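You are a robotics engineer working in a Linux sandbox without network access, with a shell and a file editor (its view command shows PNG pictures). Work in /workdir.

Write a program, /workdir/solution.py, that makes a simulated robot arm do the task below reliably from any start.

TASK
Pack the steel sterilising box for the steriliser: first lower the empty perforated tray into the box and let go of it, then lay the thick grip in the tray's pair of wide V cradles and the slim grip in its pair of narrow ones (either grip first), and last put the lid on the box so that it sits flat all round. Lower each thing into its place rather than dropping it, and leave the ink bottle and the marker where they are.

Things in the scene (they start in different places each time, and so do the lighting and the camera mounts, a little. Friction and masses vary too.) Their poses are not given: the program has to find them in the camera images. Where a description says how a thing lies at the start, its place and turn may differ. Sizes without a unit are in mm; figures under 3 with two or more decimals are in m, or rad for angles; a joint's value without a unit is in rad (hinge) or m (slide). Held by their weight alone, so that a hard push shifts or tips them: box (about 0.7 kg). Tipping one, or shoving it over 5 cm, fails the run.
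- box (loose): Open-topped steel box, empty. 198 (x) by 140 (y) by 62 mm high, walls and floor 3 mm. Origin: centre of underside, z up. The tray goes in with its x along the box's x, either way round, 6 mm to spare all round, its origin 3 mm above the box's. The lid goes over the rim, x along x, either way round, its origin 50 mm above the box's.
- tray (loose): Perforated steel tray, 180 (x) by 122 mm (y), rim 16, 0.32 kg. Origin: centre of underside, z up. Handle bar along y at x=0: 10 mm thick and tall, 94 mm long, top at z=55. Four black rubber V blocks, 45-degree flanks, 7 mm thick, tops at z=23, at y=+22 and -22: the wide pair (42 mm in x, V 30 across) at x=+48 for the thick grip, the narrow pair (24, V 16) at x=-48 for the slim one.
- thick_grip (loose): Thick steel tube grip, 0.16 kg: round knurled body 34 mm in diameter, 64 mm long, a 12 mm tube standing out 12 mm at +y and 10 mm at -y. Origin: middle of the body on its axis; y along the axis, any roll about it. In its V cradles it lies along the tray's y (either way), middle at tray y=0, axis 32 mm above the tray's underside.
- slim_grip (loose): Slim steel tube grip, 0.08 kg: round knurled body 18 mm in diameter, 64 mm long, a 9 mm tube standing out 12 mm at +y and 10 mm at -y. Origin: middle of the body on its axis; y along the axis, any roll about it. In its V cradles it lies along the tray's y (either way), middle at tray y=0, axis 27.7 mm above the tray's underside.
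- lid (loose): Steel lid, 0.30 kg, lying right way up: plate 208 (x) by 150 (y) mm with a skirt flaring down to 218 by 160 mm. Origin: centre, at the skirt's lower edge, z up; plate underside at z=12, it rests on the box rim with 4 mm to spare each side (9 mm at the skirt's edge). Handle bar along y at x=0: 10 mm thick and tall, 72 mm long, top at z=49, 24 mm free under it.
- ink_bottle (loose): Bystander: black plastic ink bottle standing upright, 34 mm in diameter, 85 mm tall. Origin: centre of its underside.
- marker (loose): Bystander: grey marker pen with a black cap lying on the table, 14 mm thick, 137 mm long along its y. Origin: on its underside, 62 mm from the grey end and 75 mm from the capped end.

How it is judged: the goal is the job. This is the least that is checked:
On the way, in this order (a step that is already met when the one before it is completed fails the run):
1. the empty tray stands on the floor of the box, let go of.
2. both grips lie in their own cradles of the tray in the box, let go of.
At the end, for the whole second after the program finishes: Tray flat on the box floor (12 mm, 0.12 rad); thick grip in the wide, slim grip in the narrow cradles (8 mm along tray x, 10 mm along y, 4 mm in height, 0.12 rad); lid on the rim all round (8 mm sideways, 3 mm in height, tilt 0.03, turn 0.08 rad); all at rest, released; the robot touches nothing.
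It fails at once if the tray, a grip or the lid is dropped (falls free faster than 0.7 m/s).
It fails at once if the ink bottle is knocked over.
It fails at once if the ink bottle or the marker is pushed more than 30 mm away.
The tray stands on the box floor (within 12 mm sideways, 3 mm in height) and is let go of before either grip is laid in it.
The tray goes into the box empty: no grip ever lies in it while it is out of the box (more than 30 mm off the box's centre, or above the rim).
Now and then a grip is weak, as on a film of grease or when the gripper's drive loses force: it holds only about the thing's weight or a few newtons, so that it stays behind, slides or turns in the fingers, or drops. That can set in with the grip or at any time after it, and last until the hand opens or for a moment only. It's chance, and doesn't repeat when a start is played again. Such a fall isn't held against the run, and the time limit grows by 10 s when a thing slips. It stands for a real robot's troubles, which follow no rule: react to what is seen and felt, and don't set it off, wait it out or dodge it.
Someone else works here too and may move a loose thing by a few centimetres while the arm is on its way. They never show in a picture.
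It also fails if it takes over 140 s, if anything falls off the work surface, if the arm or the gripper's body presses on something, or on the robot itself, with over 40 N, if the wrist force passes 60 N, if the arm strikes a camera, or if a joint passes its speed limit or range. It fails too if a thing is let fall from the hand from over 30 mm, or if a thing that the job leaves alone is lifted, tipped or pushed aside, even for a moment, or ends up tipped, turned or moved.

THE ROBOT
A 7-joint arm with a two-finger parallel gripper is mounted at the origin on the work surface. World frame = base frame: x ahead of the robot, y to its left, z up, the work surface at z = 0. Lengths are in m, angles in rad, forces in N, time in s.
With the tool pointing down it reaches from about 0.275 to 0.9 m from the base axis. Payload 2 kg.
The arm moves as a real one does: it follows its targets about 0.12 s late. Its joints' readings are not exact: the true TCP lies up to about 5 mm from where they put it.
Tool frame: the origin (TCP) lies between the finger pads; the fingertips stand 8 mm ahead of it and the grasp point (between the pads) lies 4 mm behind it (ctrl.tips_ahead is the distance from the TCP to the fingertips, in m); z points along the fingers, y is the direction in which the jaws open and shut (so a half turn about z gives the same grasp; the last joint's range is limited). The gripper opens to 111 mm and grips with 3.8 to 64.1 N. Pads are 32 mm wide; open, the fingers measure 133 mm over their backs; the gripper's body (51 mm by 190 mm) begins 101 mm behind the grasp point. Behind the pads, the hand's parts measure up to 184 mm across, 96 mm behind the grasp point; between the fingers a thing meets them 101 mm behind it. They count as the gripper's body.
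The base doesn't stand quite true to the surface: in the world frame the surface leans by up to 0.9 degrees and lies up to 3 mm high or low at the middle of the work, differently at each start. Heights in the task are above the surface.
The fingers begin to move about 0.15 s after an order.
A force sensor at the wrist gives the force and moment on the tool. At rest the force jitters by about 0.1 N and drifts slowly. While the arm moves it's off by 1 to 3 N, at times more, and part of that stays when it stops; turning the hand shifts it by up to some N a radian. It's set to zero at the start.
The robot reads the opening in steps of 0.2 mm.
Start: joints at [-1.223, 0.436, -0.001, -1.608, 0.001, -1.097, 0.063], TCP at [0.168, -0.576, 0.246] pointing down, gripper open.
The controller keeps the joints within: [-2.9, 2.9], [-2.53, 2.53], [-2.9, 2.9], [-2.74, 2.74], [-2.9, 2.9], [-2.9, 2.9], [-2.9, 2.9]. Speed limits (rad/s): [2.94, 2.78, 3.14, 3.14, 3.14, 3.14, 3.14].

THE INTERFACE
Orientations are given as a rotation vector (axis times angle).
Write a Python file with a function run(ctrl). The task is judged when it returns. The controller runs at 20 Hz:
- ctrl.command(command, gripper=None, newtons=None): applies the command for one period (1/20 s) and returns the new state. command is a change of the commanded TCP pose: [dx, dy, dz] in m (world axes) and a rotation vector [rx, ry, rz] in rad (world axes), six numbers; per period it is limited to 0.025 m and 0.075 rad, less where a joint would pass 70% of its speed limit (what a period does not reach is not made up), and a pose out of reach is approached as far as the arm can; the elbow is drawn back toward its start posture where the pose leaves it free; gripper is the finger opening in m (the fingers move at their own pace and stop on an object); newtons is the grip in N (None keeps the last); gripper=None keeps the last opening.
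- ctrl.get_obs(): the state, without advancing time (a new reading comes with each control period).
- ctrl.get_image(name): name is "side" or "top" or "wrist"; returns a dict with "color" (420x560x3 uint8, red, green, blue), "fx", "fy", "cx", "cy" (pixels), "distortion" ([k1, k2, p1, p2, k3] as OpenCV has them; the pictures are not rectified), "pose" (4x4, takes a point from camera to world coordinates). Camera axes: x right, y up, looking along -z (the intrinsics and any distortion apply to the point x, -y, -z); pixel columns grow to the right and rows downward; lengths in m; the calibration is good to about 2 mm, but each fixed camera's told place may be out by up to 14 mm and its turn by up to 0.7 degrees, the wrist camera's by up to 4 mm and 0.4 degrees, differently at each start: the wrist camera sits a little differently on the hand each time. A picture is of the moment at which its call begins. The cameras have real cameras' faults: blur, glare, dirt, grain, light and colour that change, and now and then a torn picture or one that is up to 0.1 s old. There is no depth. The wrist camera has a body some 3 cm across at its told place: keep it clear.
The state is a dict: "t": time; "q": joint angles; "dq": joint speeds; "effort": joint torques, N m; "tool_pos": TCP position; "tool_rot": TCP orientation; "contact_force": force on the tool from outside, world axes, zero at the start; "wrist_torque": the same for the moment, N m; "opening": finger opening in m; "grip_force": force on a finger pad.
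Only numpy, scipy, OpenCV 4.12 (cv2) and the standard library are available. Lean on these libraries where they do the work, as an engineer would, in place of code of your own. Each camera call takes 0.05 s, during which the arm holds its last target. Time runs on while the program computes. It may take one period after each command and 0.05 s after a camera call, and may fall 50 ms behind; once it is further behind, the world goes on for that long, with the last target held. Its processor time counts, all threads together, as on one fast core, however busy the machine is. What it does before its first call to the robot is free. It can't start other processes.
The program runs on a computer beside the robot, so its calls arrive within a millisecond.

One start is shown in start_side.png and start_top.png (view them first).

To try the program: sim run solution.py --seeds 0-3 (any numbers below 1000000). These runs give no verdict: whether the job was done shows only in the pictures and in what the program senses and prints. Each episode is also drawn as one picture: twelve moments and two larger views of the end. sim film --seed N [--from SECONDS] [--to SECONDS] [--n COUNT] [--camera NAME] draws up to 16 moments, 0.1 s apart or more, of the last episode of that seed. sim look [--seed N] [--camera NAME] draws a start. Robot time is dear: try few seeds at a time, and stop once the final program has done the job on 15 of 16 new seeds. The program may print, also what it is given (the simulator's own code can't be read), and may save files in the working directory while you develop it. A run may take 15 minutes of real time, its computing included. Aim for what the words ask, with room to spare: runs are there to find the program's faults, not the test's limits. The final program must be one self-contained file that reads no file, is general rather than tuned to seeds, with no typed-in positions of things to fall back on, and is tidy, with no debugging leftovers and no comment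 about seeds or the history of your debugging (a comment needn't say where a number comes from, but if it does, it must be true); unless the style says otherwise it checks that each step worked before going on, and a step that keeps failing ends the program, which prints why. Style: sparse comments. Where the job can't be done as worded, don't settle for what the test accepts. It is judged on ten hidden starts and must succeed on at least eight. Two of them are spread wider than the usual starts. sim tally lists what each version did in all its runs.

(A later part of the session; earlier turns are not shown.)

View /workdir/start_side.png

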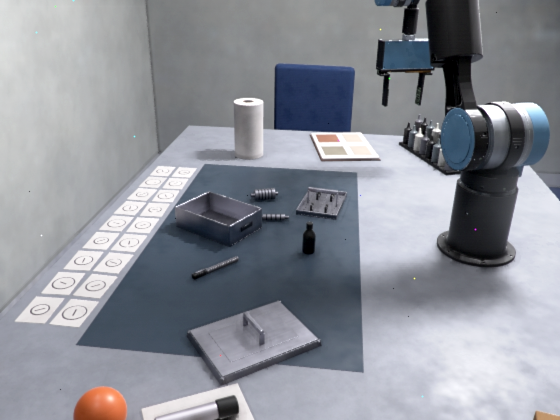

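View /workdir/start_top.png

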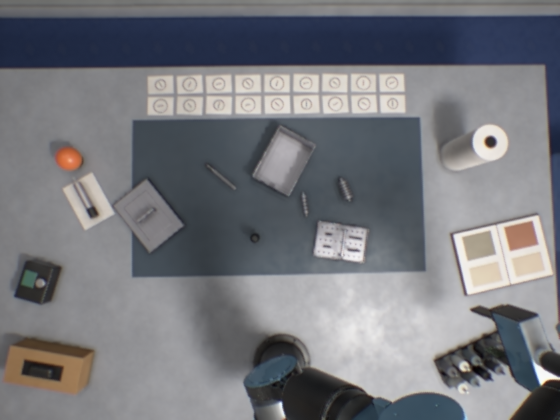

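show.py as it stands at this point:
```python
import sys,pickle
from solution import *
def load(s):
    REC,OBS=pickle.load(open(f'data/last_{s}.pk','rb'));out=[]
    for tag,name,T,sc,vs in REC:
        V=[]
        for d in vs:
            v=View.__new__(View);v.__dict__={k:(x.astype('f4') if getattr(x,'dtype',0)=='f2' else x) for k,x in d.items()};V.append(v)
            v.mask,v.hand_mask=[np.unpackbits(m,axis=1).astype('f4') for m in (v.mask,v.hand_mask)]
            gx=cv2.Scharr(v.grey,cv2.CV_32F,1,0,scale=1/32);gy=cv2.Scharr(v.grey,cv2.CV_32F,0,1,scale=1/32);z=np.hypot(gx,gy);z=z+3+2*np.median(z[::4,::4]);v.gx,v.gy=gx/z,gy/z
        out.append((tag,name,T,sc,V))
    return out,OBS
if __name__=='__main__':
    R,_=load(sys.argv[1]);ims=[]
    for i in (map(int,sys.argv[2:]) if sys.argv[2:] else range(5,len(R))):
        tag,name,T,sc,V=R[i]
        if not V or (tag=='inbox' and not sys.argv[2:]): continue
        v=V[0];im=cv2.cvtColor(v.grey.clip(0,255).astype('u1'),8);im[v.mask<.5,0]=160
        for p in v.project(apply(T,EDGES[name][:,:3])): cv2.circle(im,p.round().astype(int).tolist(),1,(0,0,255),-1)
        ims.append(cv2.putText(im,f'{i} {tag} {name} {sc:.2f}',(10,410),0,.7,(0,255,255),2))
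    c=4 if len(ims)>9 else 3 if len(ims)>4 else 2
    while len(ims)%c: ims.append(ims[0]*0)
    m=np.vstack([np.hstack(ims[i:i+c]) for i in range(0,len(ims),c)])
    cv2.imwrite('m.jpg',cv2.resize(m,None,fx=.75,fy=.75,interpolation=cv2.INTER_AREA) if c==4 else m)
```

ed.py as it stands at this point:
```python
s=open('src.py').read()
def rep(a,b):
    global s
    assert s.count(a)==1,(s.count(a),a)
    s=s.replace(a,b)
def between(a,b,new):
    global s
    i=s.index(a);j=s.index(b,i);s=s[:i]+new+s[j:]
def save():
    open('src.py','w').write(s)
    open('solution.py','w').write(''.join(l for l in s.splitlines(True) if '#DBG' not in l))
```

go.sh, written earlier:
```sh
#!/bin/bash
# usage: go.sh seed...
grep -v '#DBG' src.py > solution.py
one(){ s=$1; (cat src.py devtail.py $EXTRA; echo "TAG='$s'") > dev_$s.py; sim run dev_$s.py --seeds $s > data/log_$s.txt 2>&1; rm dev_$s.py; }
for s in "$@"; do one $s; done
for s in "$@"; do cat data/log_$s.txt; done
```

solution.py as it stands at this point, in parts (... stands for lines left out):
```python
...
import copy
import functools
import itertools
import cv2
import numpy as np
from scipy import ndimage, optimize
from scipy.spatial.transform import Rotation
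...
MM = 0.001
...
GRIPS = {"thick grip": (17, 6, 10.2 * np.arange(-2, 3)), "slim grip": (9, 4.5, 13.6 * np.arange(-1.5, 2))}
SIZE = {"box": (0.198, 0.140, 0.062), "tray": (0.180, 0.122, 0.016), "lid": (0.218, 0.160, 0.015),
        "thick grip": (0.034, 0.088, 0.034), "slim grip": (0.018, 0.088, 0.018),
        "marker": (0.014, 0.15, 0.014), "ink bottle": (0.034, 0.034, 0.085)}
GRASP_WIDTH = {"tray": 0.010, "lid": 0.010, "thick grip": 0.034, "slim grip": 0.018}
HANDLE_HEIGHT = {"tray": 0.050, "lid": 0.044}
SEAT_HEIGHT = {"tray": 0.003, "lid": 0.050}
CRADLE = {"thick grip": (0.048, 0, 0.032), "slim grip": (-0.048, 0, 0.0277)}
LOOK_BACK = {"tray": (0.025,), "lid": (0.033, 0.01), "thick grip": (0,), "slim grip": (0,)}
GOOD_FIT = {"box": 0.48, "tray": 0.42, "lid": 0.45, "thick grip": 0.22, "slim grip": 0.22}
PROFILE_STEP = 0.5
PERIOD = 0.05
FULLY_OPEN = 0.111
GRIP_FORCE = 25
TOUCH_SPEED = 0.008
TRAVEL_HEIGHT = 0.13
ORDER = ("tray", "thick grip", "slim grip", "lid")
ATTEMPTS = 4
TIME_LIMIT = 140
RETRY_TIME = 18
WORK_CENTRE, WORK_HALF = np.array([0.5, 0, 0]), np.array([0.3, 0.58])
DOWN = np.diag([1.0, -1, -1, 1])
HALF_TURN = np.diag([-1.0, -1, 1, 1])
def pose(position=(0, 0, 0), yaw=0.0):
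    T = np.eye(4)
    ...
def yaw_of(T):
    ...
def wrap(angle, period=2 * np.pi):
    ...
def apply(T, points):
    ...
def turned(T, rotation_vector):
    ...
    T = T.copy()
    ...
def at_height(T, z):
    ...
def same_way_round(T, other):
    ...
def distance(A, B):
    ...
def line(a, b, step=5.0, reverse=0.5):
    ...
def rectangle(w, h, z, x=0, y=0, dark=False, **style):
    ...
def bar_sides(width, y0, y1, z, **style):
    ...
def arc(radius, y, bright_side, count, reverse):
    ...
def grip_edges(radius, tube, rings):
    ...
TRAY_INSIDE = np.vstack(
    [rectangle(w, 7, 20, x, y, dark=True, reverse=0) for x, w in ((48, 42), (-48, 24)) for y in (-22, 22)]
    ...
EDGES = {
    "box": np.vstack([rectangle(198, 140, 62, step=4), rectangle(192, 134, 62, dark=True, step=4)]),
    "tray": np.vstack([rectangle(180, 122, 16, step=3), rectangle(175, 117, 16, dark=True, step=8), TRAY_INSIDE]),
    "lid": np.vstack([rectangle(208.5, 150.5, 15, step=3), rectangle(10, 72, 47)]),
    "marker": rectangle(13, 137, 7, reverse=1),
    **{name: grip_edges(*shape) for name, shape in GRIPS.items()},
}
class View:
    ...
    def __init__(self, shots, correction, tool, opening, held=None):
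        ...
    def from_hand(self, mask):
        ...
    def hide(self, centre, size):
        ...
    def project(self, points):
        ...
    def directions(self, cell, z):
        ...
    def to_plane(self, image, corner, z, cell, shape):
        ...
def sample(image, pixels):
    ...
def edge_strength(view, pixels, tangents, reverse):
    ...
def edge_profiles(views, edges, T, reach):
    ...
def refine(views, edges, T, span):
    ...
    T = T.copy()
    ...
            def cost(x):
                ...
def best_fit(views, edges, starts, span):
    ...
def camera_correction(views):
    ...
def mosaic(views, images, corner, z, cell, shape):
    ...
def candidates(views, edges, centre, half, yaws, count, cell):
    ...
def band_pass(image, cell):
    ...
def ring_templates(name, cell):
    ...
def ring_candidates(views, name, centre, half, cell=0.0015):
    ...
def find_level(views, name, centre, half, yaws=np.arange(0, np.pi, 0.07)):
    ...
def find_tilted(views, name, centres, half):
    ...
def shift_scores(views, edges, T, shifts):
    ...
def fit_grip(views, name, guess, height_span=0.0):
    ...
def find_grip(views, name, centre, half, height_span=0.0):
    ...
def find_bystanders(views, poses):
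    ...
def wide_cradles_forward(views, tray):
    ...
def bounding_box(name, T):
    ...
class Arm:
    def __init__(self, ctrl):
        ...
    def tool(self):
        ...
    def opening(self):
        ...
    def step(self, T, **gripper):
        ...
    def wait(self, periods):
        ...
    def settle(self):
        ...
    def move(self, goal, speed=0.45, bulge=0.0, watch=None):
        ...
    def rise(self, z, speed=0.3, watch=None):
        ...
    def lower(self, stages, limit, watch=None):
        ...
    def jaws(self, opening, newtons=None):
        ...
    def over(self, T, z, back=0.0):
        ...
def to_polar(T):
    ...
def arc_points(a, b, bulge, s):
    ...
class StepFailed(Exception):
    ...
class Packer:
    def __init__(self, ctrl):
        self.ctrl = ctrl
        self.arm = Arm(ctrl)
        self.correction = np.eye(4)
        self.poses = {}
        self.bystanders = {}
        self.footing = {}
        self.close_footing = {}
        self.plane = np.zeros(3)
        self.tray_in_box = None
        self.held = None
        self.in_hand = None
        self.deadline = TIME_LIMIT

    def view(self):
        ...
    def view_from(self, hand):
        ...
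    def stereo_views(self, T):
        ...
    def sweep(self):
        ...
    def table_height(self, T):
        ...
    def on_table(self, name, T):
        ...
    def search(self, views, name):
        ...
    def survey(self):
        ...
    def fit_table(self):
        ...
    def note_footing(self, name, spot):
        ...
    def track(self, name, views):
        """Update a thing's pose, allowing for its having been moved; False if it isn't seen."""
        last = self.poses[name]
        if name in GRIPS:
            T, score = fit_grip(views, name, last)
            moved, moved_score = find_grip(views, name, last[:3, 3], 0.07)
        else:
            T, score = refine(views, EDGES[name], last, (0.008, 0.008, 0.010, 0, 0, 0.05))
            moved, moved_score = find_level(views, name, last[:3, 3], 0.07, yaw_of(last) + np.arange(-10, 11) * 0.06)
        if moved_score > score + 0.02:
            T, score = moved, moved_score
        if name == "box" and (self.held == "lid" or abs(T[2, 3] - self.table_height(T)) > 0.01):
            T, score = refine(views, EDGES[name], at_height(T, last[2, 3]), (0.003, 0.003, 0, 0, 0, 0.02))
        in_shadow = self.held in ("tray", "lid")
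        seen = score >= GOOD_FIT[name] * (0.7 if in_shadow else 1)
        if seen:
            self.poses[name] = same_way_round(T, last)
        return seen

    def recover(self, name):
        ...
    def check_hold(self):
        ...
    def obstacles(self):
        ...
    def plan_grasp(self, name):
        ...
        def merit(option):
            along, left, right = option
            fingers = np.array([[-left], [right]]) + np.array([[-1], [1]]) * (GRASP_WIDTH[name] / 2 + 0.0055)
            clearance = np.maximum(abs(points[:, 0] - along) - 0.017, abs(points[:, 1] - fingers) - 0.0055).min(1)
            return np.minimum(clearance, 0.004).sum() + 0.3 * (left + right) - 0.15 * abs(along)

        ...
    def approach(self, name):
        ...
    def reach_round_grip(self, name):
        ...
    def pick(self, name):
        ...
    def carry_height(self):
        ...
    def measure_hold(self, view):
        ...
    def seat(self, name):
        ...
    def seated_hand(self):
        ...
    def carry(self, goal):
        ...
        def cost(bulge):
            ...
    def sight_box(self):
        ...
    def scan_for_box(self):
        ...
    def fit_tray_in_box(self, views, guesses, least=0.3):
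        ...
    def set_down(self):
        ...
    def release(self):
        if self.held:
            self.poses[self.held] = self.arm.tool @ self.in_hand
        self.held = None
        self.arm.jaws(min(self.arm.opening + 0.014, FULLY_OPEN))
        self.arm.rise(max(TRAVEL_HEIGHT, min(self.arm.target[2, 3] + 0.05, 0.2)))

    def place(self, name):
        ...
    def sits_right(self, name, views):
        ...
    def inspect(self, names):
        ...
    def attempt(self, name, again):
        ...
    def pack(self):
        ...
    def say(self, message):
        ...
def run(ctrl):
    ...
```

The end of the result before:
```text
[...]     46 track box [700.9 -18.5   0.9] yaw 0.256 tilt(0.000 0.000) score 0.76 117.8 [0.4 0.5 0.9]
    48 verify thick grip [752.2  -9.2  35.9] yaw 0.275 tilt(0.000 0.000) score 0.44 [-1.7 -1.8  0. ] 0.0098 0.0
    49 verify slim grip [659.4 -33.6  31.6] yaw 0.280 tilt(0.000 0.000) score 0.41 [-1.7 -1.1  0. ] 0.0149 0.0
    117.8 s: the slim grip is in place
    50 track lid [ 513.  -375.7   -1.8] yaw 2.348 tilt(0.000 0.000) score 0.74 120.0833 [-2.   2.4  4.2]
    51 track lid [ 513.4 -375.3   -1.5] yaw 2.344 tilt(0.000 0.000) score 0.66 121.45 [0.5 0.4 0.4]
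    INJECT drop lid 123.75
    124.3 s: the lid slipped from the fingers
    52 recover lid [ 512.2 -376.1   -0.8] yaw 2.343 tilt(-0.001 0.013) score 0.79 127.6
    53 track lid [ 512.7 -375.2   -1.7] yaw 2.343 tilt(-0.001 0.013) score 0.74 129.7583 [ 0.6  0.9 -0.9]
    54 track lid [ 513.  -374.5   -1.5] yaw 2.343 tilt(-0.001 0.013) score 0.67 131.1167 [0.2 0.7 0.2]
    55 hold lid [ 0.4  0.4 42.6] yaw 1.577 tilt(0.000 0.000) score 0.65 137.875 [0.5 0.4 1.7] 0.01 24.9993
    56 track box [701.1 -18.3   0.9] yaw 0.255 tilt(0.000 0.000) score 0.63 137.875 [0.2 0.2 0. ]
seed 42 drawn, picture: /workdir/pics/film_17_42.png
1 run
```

```bash
cd /workdir; sim film --seed 42 --from 19.8 --to 22 --n 8 --camera side; python3 show.py 42 7 9 14 17 18 33 35 42 49; cp data/last_42.pk data/last_42a.pk
```

View /workdir/m.jpg

```text
picture: /workdir/pics/part_1_42.png
```

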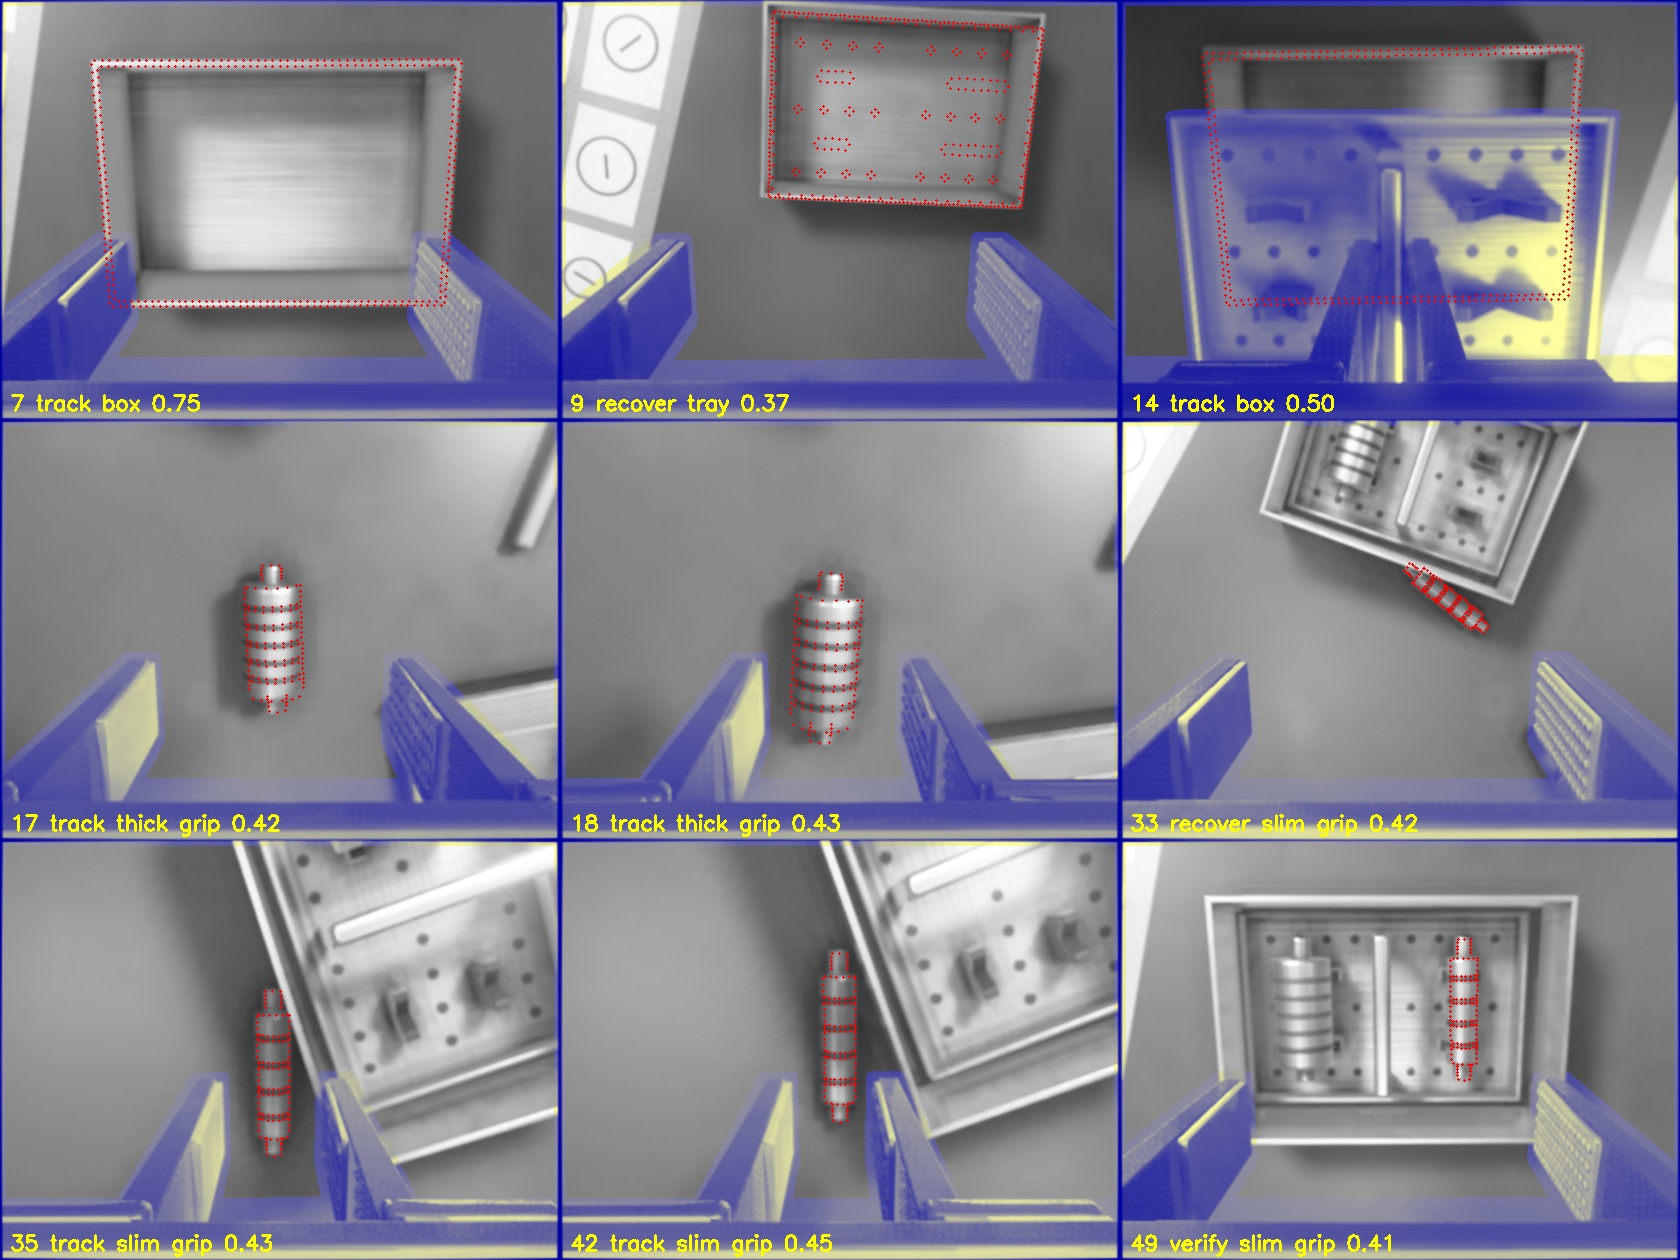

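```bash
cd /workdir; python3 - <<'E'
from ed import *
rep('return np.minimum(clearance, 0.004).sum() + 0.3','return 3 * np.minimum(clearance, 0.004).sum() + 0.3')
rep('''        last = self.poses[name]
        if name in GRIPS:
            T, score = fit_grip''','''        last = self.poses[name]
        in_shadow = self.held in ("tray", "lid")
        if name in GRIPS:
            T, score = fit_grip''')
rep('''        in_shadow = self.held in ("tray", "lid")
        seen''','        seen')
rep('last, (0.008, 0.008, 0.010, 0, 0, 0.05))','last, (0.008, 0.008, 0.010, 0, 0, 0.005 if in_shadow else 0.05))')
rep('moved_score > score + 0.02:','moved_score > score + (0.04 if in_shadow else 0.02):')
rep('''        self.held = None
        self.arm.jaws(min(self.arm.opening + 0.014, FULLY_OPEN))
''','''        if self.held or self.arm.obs["grip_force"] > 1:
            self.arm.jaws(min(self.arm.opening + 0.014, FULLY_OPEN))
        self.held = None
''')
save()
E
echo "DROP={'tray':.05,'thick grip':.02}" > d.py; EXTRA="inj_drop.py d.py" ./go.sh 43 | grep -v -E "flip|closed|search"
echo "DROP={'slim grip':.03,'lid':.045}" > d.py; EXTRA="inj_drop.py d.py" ./go.sh 44 | grep -v -E "flip|closed|search"
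```

View /workdir/pics/part_1_42.png

```text
seed 43: ran (92.44 s, 5.99 s of it while the program computed)
  peaks (forces smoothed over 0.04 s; joint_speed as a share of its limit): {'wrist_N': 27.95, 'joint_speed': 0.38}
  printed:
    correction [0.6 1.1 3.3]
    5 track tray [554.2 -10.7   2.1] yaw -2.942 tilt(0.000 0.000) score 0.73 15.425 [-2.2  0.6  6.8]
    6 track tray [554.3 -10.1   1.5] yaw -2.942 tilt(0.000 0.000) score 0.72 16.8167 [ 0.   0.6 -0.6]
    INJECT drop tray 21.55
    22.2 s: the tray slipped from the fingers
    7 track box [544.5 409.1  -1.1] yaw 0.395 tilt(0.000 0.000) score 0.74 23.45 [-4.8  0.4  3.1]
    8 inbox tray [551.9 407.4   1.9] yaw -2.743 tilt(0.000 0.000) score 0.65 [ 6.2 -4.5  3. ]
    23.4 s: the tray is in place
    9 track thick grip [435.5 131.7  17.5] yaw 1.356 tilt(0.000 0.000) score 0.41 25.7333 [ 1.9 -0.1  0. ]
    10 track thick grip [434.9 131.   17.5] yaw 1.387 tilt(0.000 0.000) score 0.43 27.0167 [-0.5 -0.8  0. ]
       contact 30.15 0.0098 [-2.2  1.8 17.8] [-2.1  1.8 18.1]
       touch error 1.381
    INJECT drop thick grip 33.55
    34.1 s: the thick grip slipped from the fingers
    11 track box [544.5 408.9  -1.1] yaw 0.396 tilt(0.000 0.000) score 0.73 35.7 [ 0.1 -0.2 -0. ]
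    12 inbox tray [545.5 403.7   1.9] yaw -2.729 tilt(0.000 0.000) score 0.40 [-1.1 -5.2  3. ]
    13 verify thick grip [497.7 395.3  33.9] yaw -2.740 tilt(0.000 0.000) score 0.42 [ -0.8 -11.5   0. ] -0.0107 0.0
    35.7 s: the thick grip is not in place
    14 recover thick grip [498.  394.1  35.2] yaw 0.404 tilt(0.000 0.000) score 0.44 38.0917
    15 track thick grip [497.2 394.6  35.2] yaw 0.411 tilt(0.000 0.000) score 0.40 39.8833 [-0.8  0.6  0. ]
    16 track thick grip [496.8 394.8  35.2] yaw 0.414 tilt(0.000 0.000) score 0.37 41.1667 [-0.4  0.1  0. ]
    17 hold thick grip [-0.7  0.4  3.1] yaw -1.570 tilt(0.000 0.000) score 0.43 47.8 [-0.3  0.4  0. ] 0.0336 24.9997
    18 track box [544.8 408.7  -3.1] yaw 0.394 tilt(0.000 0.000) score 0.70 47.8 [ 0.3 -0.2 -2. ]
    19 inbox tray [546.3 405.4  -0.1] yaw -2.729 tilt(0.000 0.000) score 0.55 [ 0.2 -3.6  3. ]
       contact 50.975 0.0384 [-1.6 -0.8 11.5] [-2.1 -1.  11.4]
       seat error [-0.  -0.3  3.4]
    20 track box [544.6 409.   -1.3] yaw 0.396 tilt(0.000 0.000) score 0.73 53.225 [-0.2  0.3  1.8]
    21 inbox tray [546.5 405.6   1.7] yaw -2.736 tilt(0.000 0.000) score 0.46 [ 0.5 -3.9  3. ]
    22 verify thick grip [504.  386.3  33.7] yaw -2.741 tilt(0.000 0.000) score 0.44 [-1.3  0.9  0. ] -0.005 0.0
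    53.2 s: the thick grip is in place
    23 track slim grip [ 379.9 -229.3   12.8] yaw 2.106 tilt(0.000 0.000) score 0.52 56.4333 [-1.4 -0.7  0. ]
    24 track slim grip [ 380.  -229.    12.8] yaw 2.122 tilt(0.000 0.000) score 0.51 57.7167 [0.2 0.3 0. ]
       contact 60.6583 0.0116 [-1.3  2.7 18.2] [-1.5  2.3 18.5]
       touch error -0.0433
    25 hold slim grip [-1.9 -0.8  5.6] yaw 1.571 tilt(0.030 -0.000) score 0.44 65.7083 [-1.8 -0.8  3.9] 0.0175 24.999
    26 track box [544.7 409.6  -2. ] yaw 0.395 tilt(0.000 0.000) score 0.75 65.7083 [ 0.1  0.6 -0.8]
    27 inbox tray [545.8 406.    1. ] yaw -2.730 tilt(0.000 0.000) score 0.33 [-0.3 -3.8  3. ]
       contact 69.5583 0.0344 [1.  0.2 3.9] [1.1 0.2 4. ]
       seat error [ 0.6 -0.2  0.1]
    28 track box [544.6 408.9  -1. ] yaw 0.396 tilt(0.000 0.000) score 0.72 71.9583 [-0.1 -0.7  1. ]
    29 inbox tray [545.7 405.1   2. ] yaw -2.734 tilt(0.000 0.000) score 0.37 [-0.5 -3.9  3. ]
    30 verify thick grip [503.  385.5  34. ] yaw -2.737 tilt(0.000 0.000) score 0.43 [-1.1  1.   0. ] -0.0031 0.0
    31 verify slim grip [593.4 423.7  29.7] yaw -2.774 tilt(0.000 0.000) score 0.35 [-3.2  1.8  0. ] -0.04 0.0
    72.0 s: the slim grip is in place
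    32 track lid [ 544.4 -349.3    3.8] yaw 1.290 tilt(0.000 0.000) score 0.72 75.6 [1.3 3.2 4.9]
    33 track lid [ 543.9 -349.1    3.3] yaw 1.292 tilt(0.000 0.000) score 0.70 76.975 [-0.5  0.1 -0.5]
    34 hold lid [-0.4  0.6 41.6] yaw -1.563 tilt(0.000 0.000) score 0.65 84.7333 [-0.7  0.6  0.1] 0.01 24.9925
    35 track box [545.2 411.4  -1. ] yaw 0.392 tilt(0.000 0.000) score 0.66 84.7333 [0.6 2.4 0. ]
       contact 87.5583 0.0914 [-0.9  0.1  5. ] [-0.9 -0.4  5.1]
       seat error [ 0.5 -0.3  1. ]
    36 verify lid [547.  411.4  49.9] yaw -2.746 tilt(0.007 0.012) score 0.76 [ 1.7 -0.7  0.9] 0.0036 0.0134
    91.0 s: the lid is in place
seed 43 drawn, picture: /workdir/pics/film_18_43.png
1 run
seed 44: ran (138.82 s, 10.53 s of it while the program computed)
  peaks (forces smoothed over 0.04 s; joint_speed as a share of its limit): {'wrist_N': 41.62, 'joint_speed': 0.38}
  printed:
    correction [ 3.3 -2.8  4.1]
    5 track tray [718.6 -59.6   0.7] yaw 1.561 tilt(0.000 0.000) score 0.78 15.6 [0.9 3.  0.9]
    6 track tray [718.8 -59.1   0.1] yaw 1.562 tilt(0.000 0.000) score 0.74 17.0417 [ 0.2  0.4 -0.6]
    7 hold tray [-0.   1.  47.1] yaw -1.568 tilt(0.000 0.000) score 0.62 23.4 [-0.2  1.   0.1] 0.01 25.0002
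    8 track box [543.1 377.1  -8.4] yaw 0.547 tilt(0.000 0.000) score 0.73 23.4 [ 0.5  3.3 -0.2]
       contact 27.1667 0.0446 [-0.9  0.2  5.6] [-0.2 -0.9  5.7]
       seat error [ 0.4 -0.4  2.9]
    9 track box [543.  376.6  -7.1] yaw 0.547 tilt(0.000 0.000) score 0.77 29.4167 [-0.1 -0.5  1.4]
    10 inbox tray [543.9 375.6  -4.1] yaw -2.594 tilt(0.000 0.000) score 0.71 [ 0.2 -1.4  3. ]
    29.4 s: the tray is in place
    11 track thick grip [639.9 246.   12.6] yaw 0.155 tilt(0.000 0.000) score 0.53 31.0 [1.4 3.2 0. ]
    12 track thick grip [639.3 246.5  12.6] yaw 0.154 tilt(0.000 0.000) score 0.53 32.3833 [-0.6  0.4  0. ]
       contact 35.3667 0.0056 [-2.2  0.3  8.1] [-2.   0.4  7.9]
       touch error 2.1078
    13 hold thick grip [3.4 0.2 2.6] yaw 1.576 tilt(0.000 0.000) score 0.58 38.5167 [3.  0.2 0. ] 0.0334 25.0
    14 track box [542.9 376.6  -6. ] yaw 0.548 tilt(0.000 0.000) score 0.80 38.5167 [-0.1 -0.1  1. ]
    15 inbox tray [543.9 375.6  -3. ] yaw -2.590 tilt(0.000 0.000) score 0.73 [ 0.4 -1.4  3. ]
       contact 41.6417 0.0359 [-0.9 -0.2  9.8] [-0.6 -0.5  9.8]
       seat error [ 0.1 -0.7  4.3]
    16 track box [543.  376.6  -7. ] yaw 0.547 tilt(0.000 0.000) score 0.78 43.8917 [ 0.2  0.  -0.9]
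    17 inbox tray [544.3 375.9  -4. ] yaw -2.593 tilt(0.000 0.000) score 0.50 [ 0.7 -1.2  3. ]
    18 verify thick grip [506.3 348.   28. ] yaw -2.590 tilt(0.000 0.000) score 0.53 [-1.1  4.   0. ] 0.0027 0.0
    43.9 s: the thick grip is in place
    19 track slim grip [555.7  45.9   6.5] yaw 1.933 tilt(0.000 0.000) score 0.57 46.7167 [-0.3  0.6  0. ]
    20 track slim grip [555.9  46.2   6.5] yaw 1.931 tilt(0.000 0.000) score 0.56 48.0 [0.2 0.2 0. ]
       contact 50.6833 0.0073 [-1.8  1.  10.5] [-1.5  1.  10.7]
       touch error 1.8583
    INJECT drop slim grip 54.4333
    55.1 s: the slim grip slipped from the fingers
    21 track box [543.1 376.8  -7.2] yaw 0.547 tilt(0.000 0.000) score 0.78 56.5333 [ 0.1  0.2 -0.2]
    22 inbox tray [543.9 376.1  -4.2] yaw -2.590 tilt(0.000 0.000) score 0.48 [ 0.3 -1.   3. ]
    23 verify thick grip [505.9 348.2  27.8] yaw -2.590 tilt(0.000 0.000) score 0.53 [-1.1  3.8  0. ] 0.0003 0.0
    24 verify slim grip [569.6 413.   23.5] yaw -2.739 tilt(0.000 0.000) score 0.10 [  6.8 -18.    0. ] -0.1484 0.0
    56.5 s: the slim grip is not in place
    25 recover slim grip [519.4 407.4  45.2] yaw 0.583 tilt(0.000 0.000) score 0.18 59.0833
    27 track slim grip [536.1 371.8   3.3] yaw 0.918 tilt(0.000 0.000) score 0.28 73.6167 [-2.5  4.2  0. ]
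    28 track slim grip [535.8 371.9   3.3] yaw 0.941 tilt(0.000 0.000) score 0.28 74.95 [-0.3  0.1  0. ]
       contact 77.5583 0.0285 [-0.7  0.3  7.8] [0.1 0.8 8.7]
       touch error 25.8058
    77.7 s: the fingers met something above the slim grip
    29 track box [540.  375.   -7.4] yaw 0.546 tilt(0.000 0.000) score 0.81 80.1583 [-3.1 -1.8 -0.2]
    30 inbox tray [535.6 370.1  -4.4] yaw -2.600 tilt(0.000 0.000) score 0.52 [-6.3 -2.   3. ]
    31 verify thick grip [498.5 342.3  27.6] yaw -2.628 tilt(0.000 0.000) score 0.43 [-1.9  4.6  0. ] -0.028 0.0
    32 verify slim grip [580.3 413.6  23.3] yaw -2.708 tilt(0.000 0.000) score 0.11 [-12.7 -14.3   0. ] -0.108 0.0
    80.2 s: the slim grip is not in place
    33 recover slim grip [535.8 371.9  18.2] yaw 0.000 tilt(0.000 0.000) score 0.00 82.5583
    35 track slim grip [531.9 367.8   3.3] yaw 0.933 tilt(0.000 0.000) score 0.25 96.8167 [-2.4  3.7  0. ]
    36 track slim grip [531.1 366.9   3.3] yaw 0.965 tilt(0.000 0.000) score 0.22 98.0667 [-0.9 -0.9  0. ]
       contact 101.5167 0.009 [-1.7  0.4 10.8] [ 0.2  2.  11.6]
       touch error 6.7528
    37 hold slim grip [-11.2  -0.4   8. ] yaw -1.580 tilt(0.000 0.000) score 0.02 104.5167 [-1.1 -0.4  0. ] 0.0175 24.9914
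    38 track box [601.6 434.3  -7.4] yaw 0.508 tilt(0.000 0.000) score 0.36 104.5167 [61.6 59.3  0. ]
    39 track box [532.  366.5  -6.7] yaw 0.774 tilt(0.000 0.000) score 0.37 106.075 [-7.9 -8.5  0.7]
    40 hold slim grip [-11.4  -0.4   8. ] yaw -1.583 tilt(0.000 0.000) score 0.03 107.4 [-1.4 -0.4  0. ] 0.0175 24.9904
    41 track box [604.9 437.5  -7.4] yaw 0.513 tilt(0.000 0.000) score 0.36 107.4 [64.9 62.5  0. ]
    42 track box [532.  366.4  -6.5] yaw 0.774 tilt(0.000 0.000) score 0.36 108.9417 [-8.  -8.6  0.9]
    43 hold slim grip [-11.4  -0.1   8. ] yaw -1.584 tilt(0.000 0.000) score 0.05 110.2583 [-1.4 -0.1  0. ] 0.0175 24.9899
    44 track box [602.  435.1  -7.4] yaw 0.516 tilt(0.000 0.000) score 0.37 110.2583 [62.1 60.1  0. ]
    45 track box [532.  366.5  -6.6] yaw 0.773 tilt(0.000 0.000) score 0.37 111.8167 [-7.9 -8.5  0.9]
    46 hold slim grip [-11.4  -0.3   8. ] yaw -1.581 tilt(0.000 0.000) score 0.03 113.1417 [-1.4 -0.3  0. ] 0.0175 24.9888
    47 track box [605.1 436.9  -7.4] yaw 0.519 tilt(0.000 0.000) score 0.36 113.1417 [65.1 61.8  0. ]
    48 track box [532.2 366.5  -6.9] yaw 0.773 tilt(0.000 0.000) score 0.37 114.6583 [-7.8 -8.5  0.5]
       contact 117.2333 0.0698 [-6.2 -1.1 35.5] [-6.  -0.1 40.5]
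    117.4 s: the slim grip does not go into its place
    49 track box [532.3 366.1  -6.6] yaw 0.776 tilt(0.000 0.000) score 0.57 119.4833 [-7.6 -8.9  0.8]
    50 inbox tray [529.9 359.2  -3.6] yaw -2.372 tilt(0.000 0.000) score 0.06 [-6.6 -3.1  3. ]
    51 verify thick grip [510.7 317.7  28.4] yaw -2.238 tilt(0.000 0.000) score 0.19 [-5.1 17.6  0. ] 0.132 0.0
    52 verify slim grip [563.4 382.3  24.1] yaw -2.209 tilt(0.000 0.000) score 0.09 [8.1 8.1 0. ] 0.1603 0.0
    119.5 s: the slim grip is not in place
    53 recover thick grip [473.8 293.5   1.7] yaw 2.527 tilt(0.000 0.000) score 0.15 121.9833
    132.7 s: the thick grip is nowhere to be seen
    55 track box [532.5 366.   -6.5] yaw 0.777 tilt(0.000 0.000) score 0.59 137.2 [ 0.2 -0.1  0.1]
    56 inbox tray [525.3 354.8  -3.5] yaw -2.386 tilt(0.000 0.000) score 0.04 [-13.   -2.8   3. ]
    57 verify thick grip [485.4 337.3  28.5] yaw -2.203 tilt(0.000 0.000) score 0.18 [ -0.6 -14.4   0. ] 0.1663 0.0
    137.2 s: the thick grip is not in place
    137.2 s: stopped, the thick grip is not in place and there is no time to try again
seed 44 drawn, picture: /workdir/pics/film_19_44.png
1 run
```

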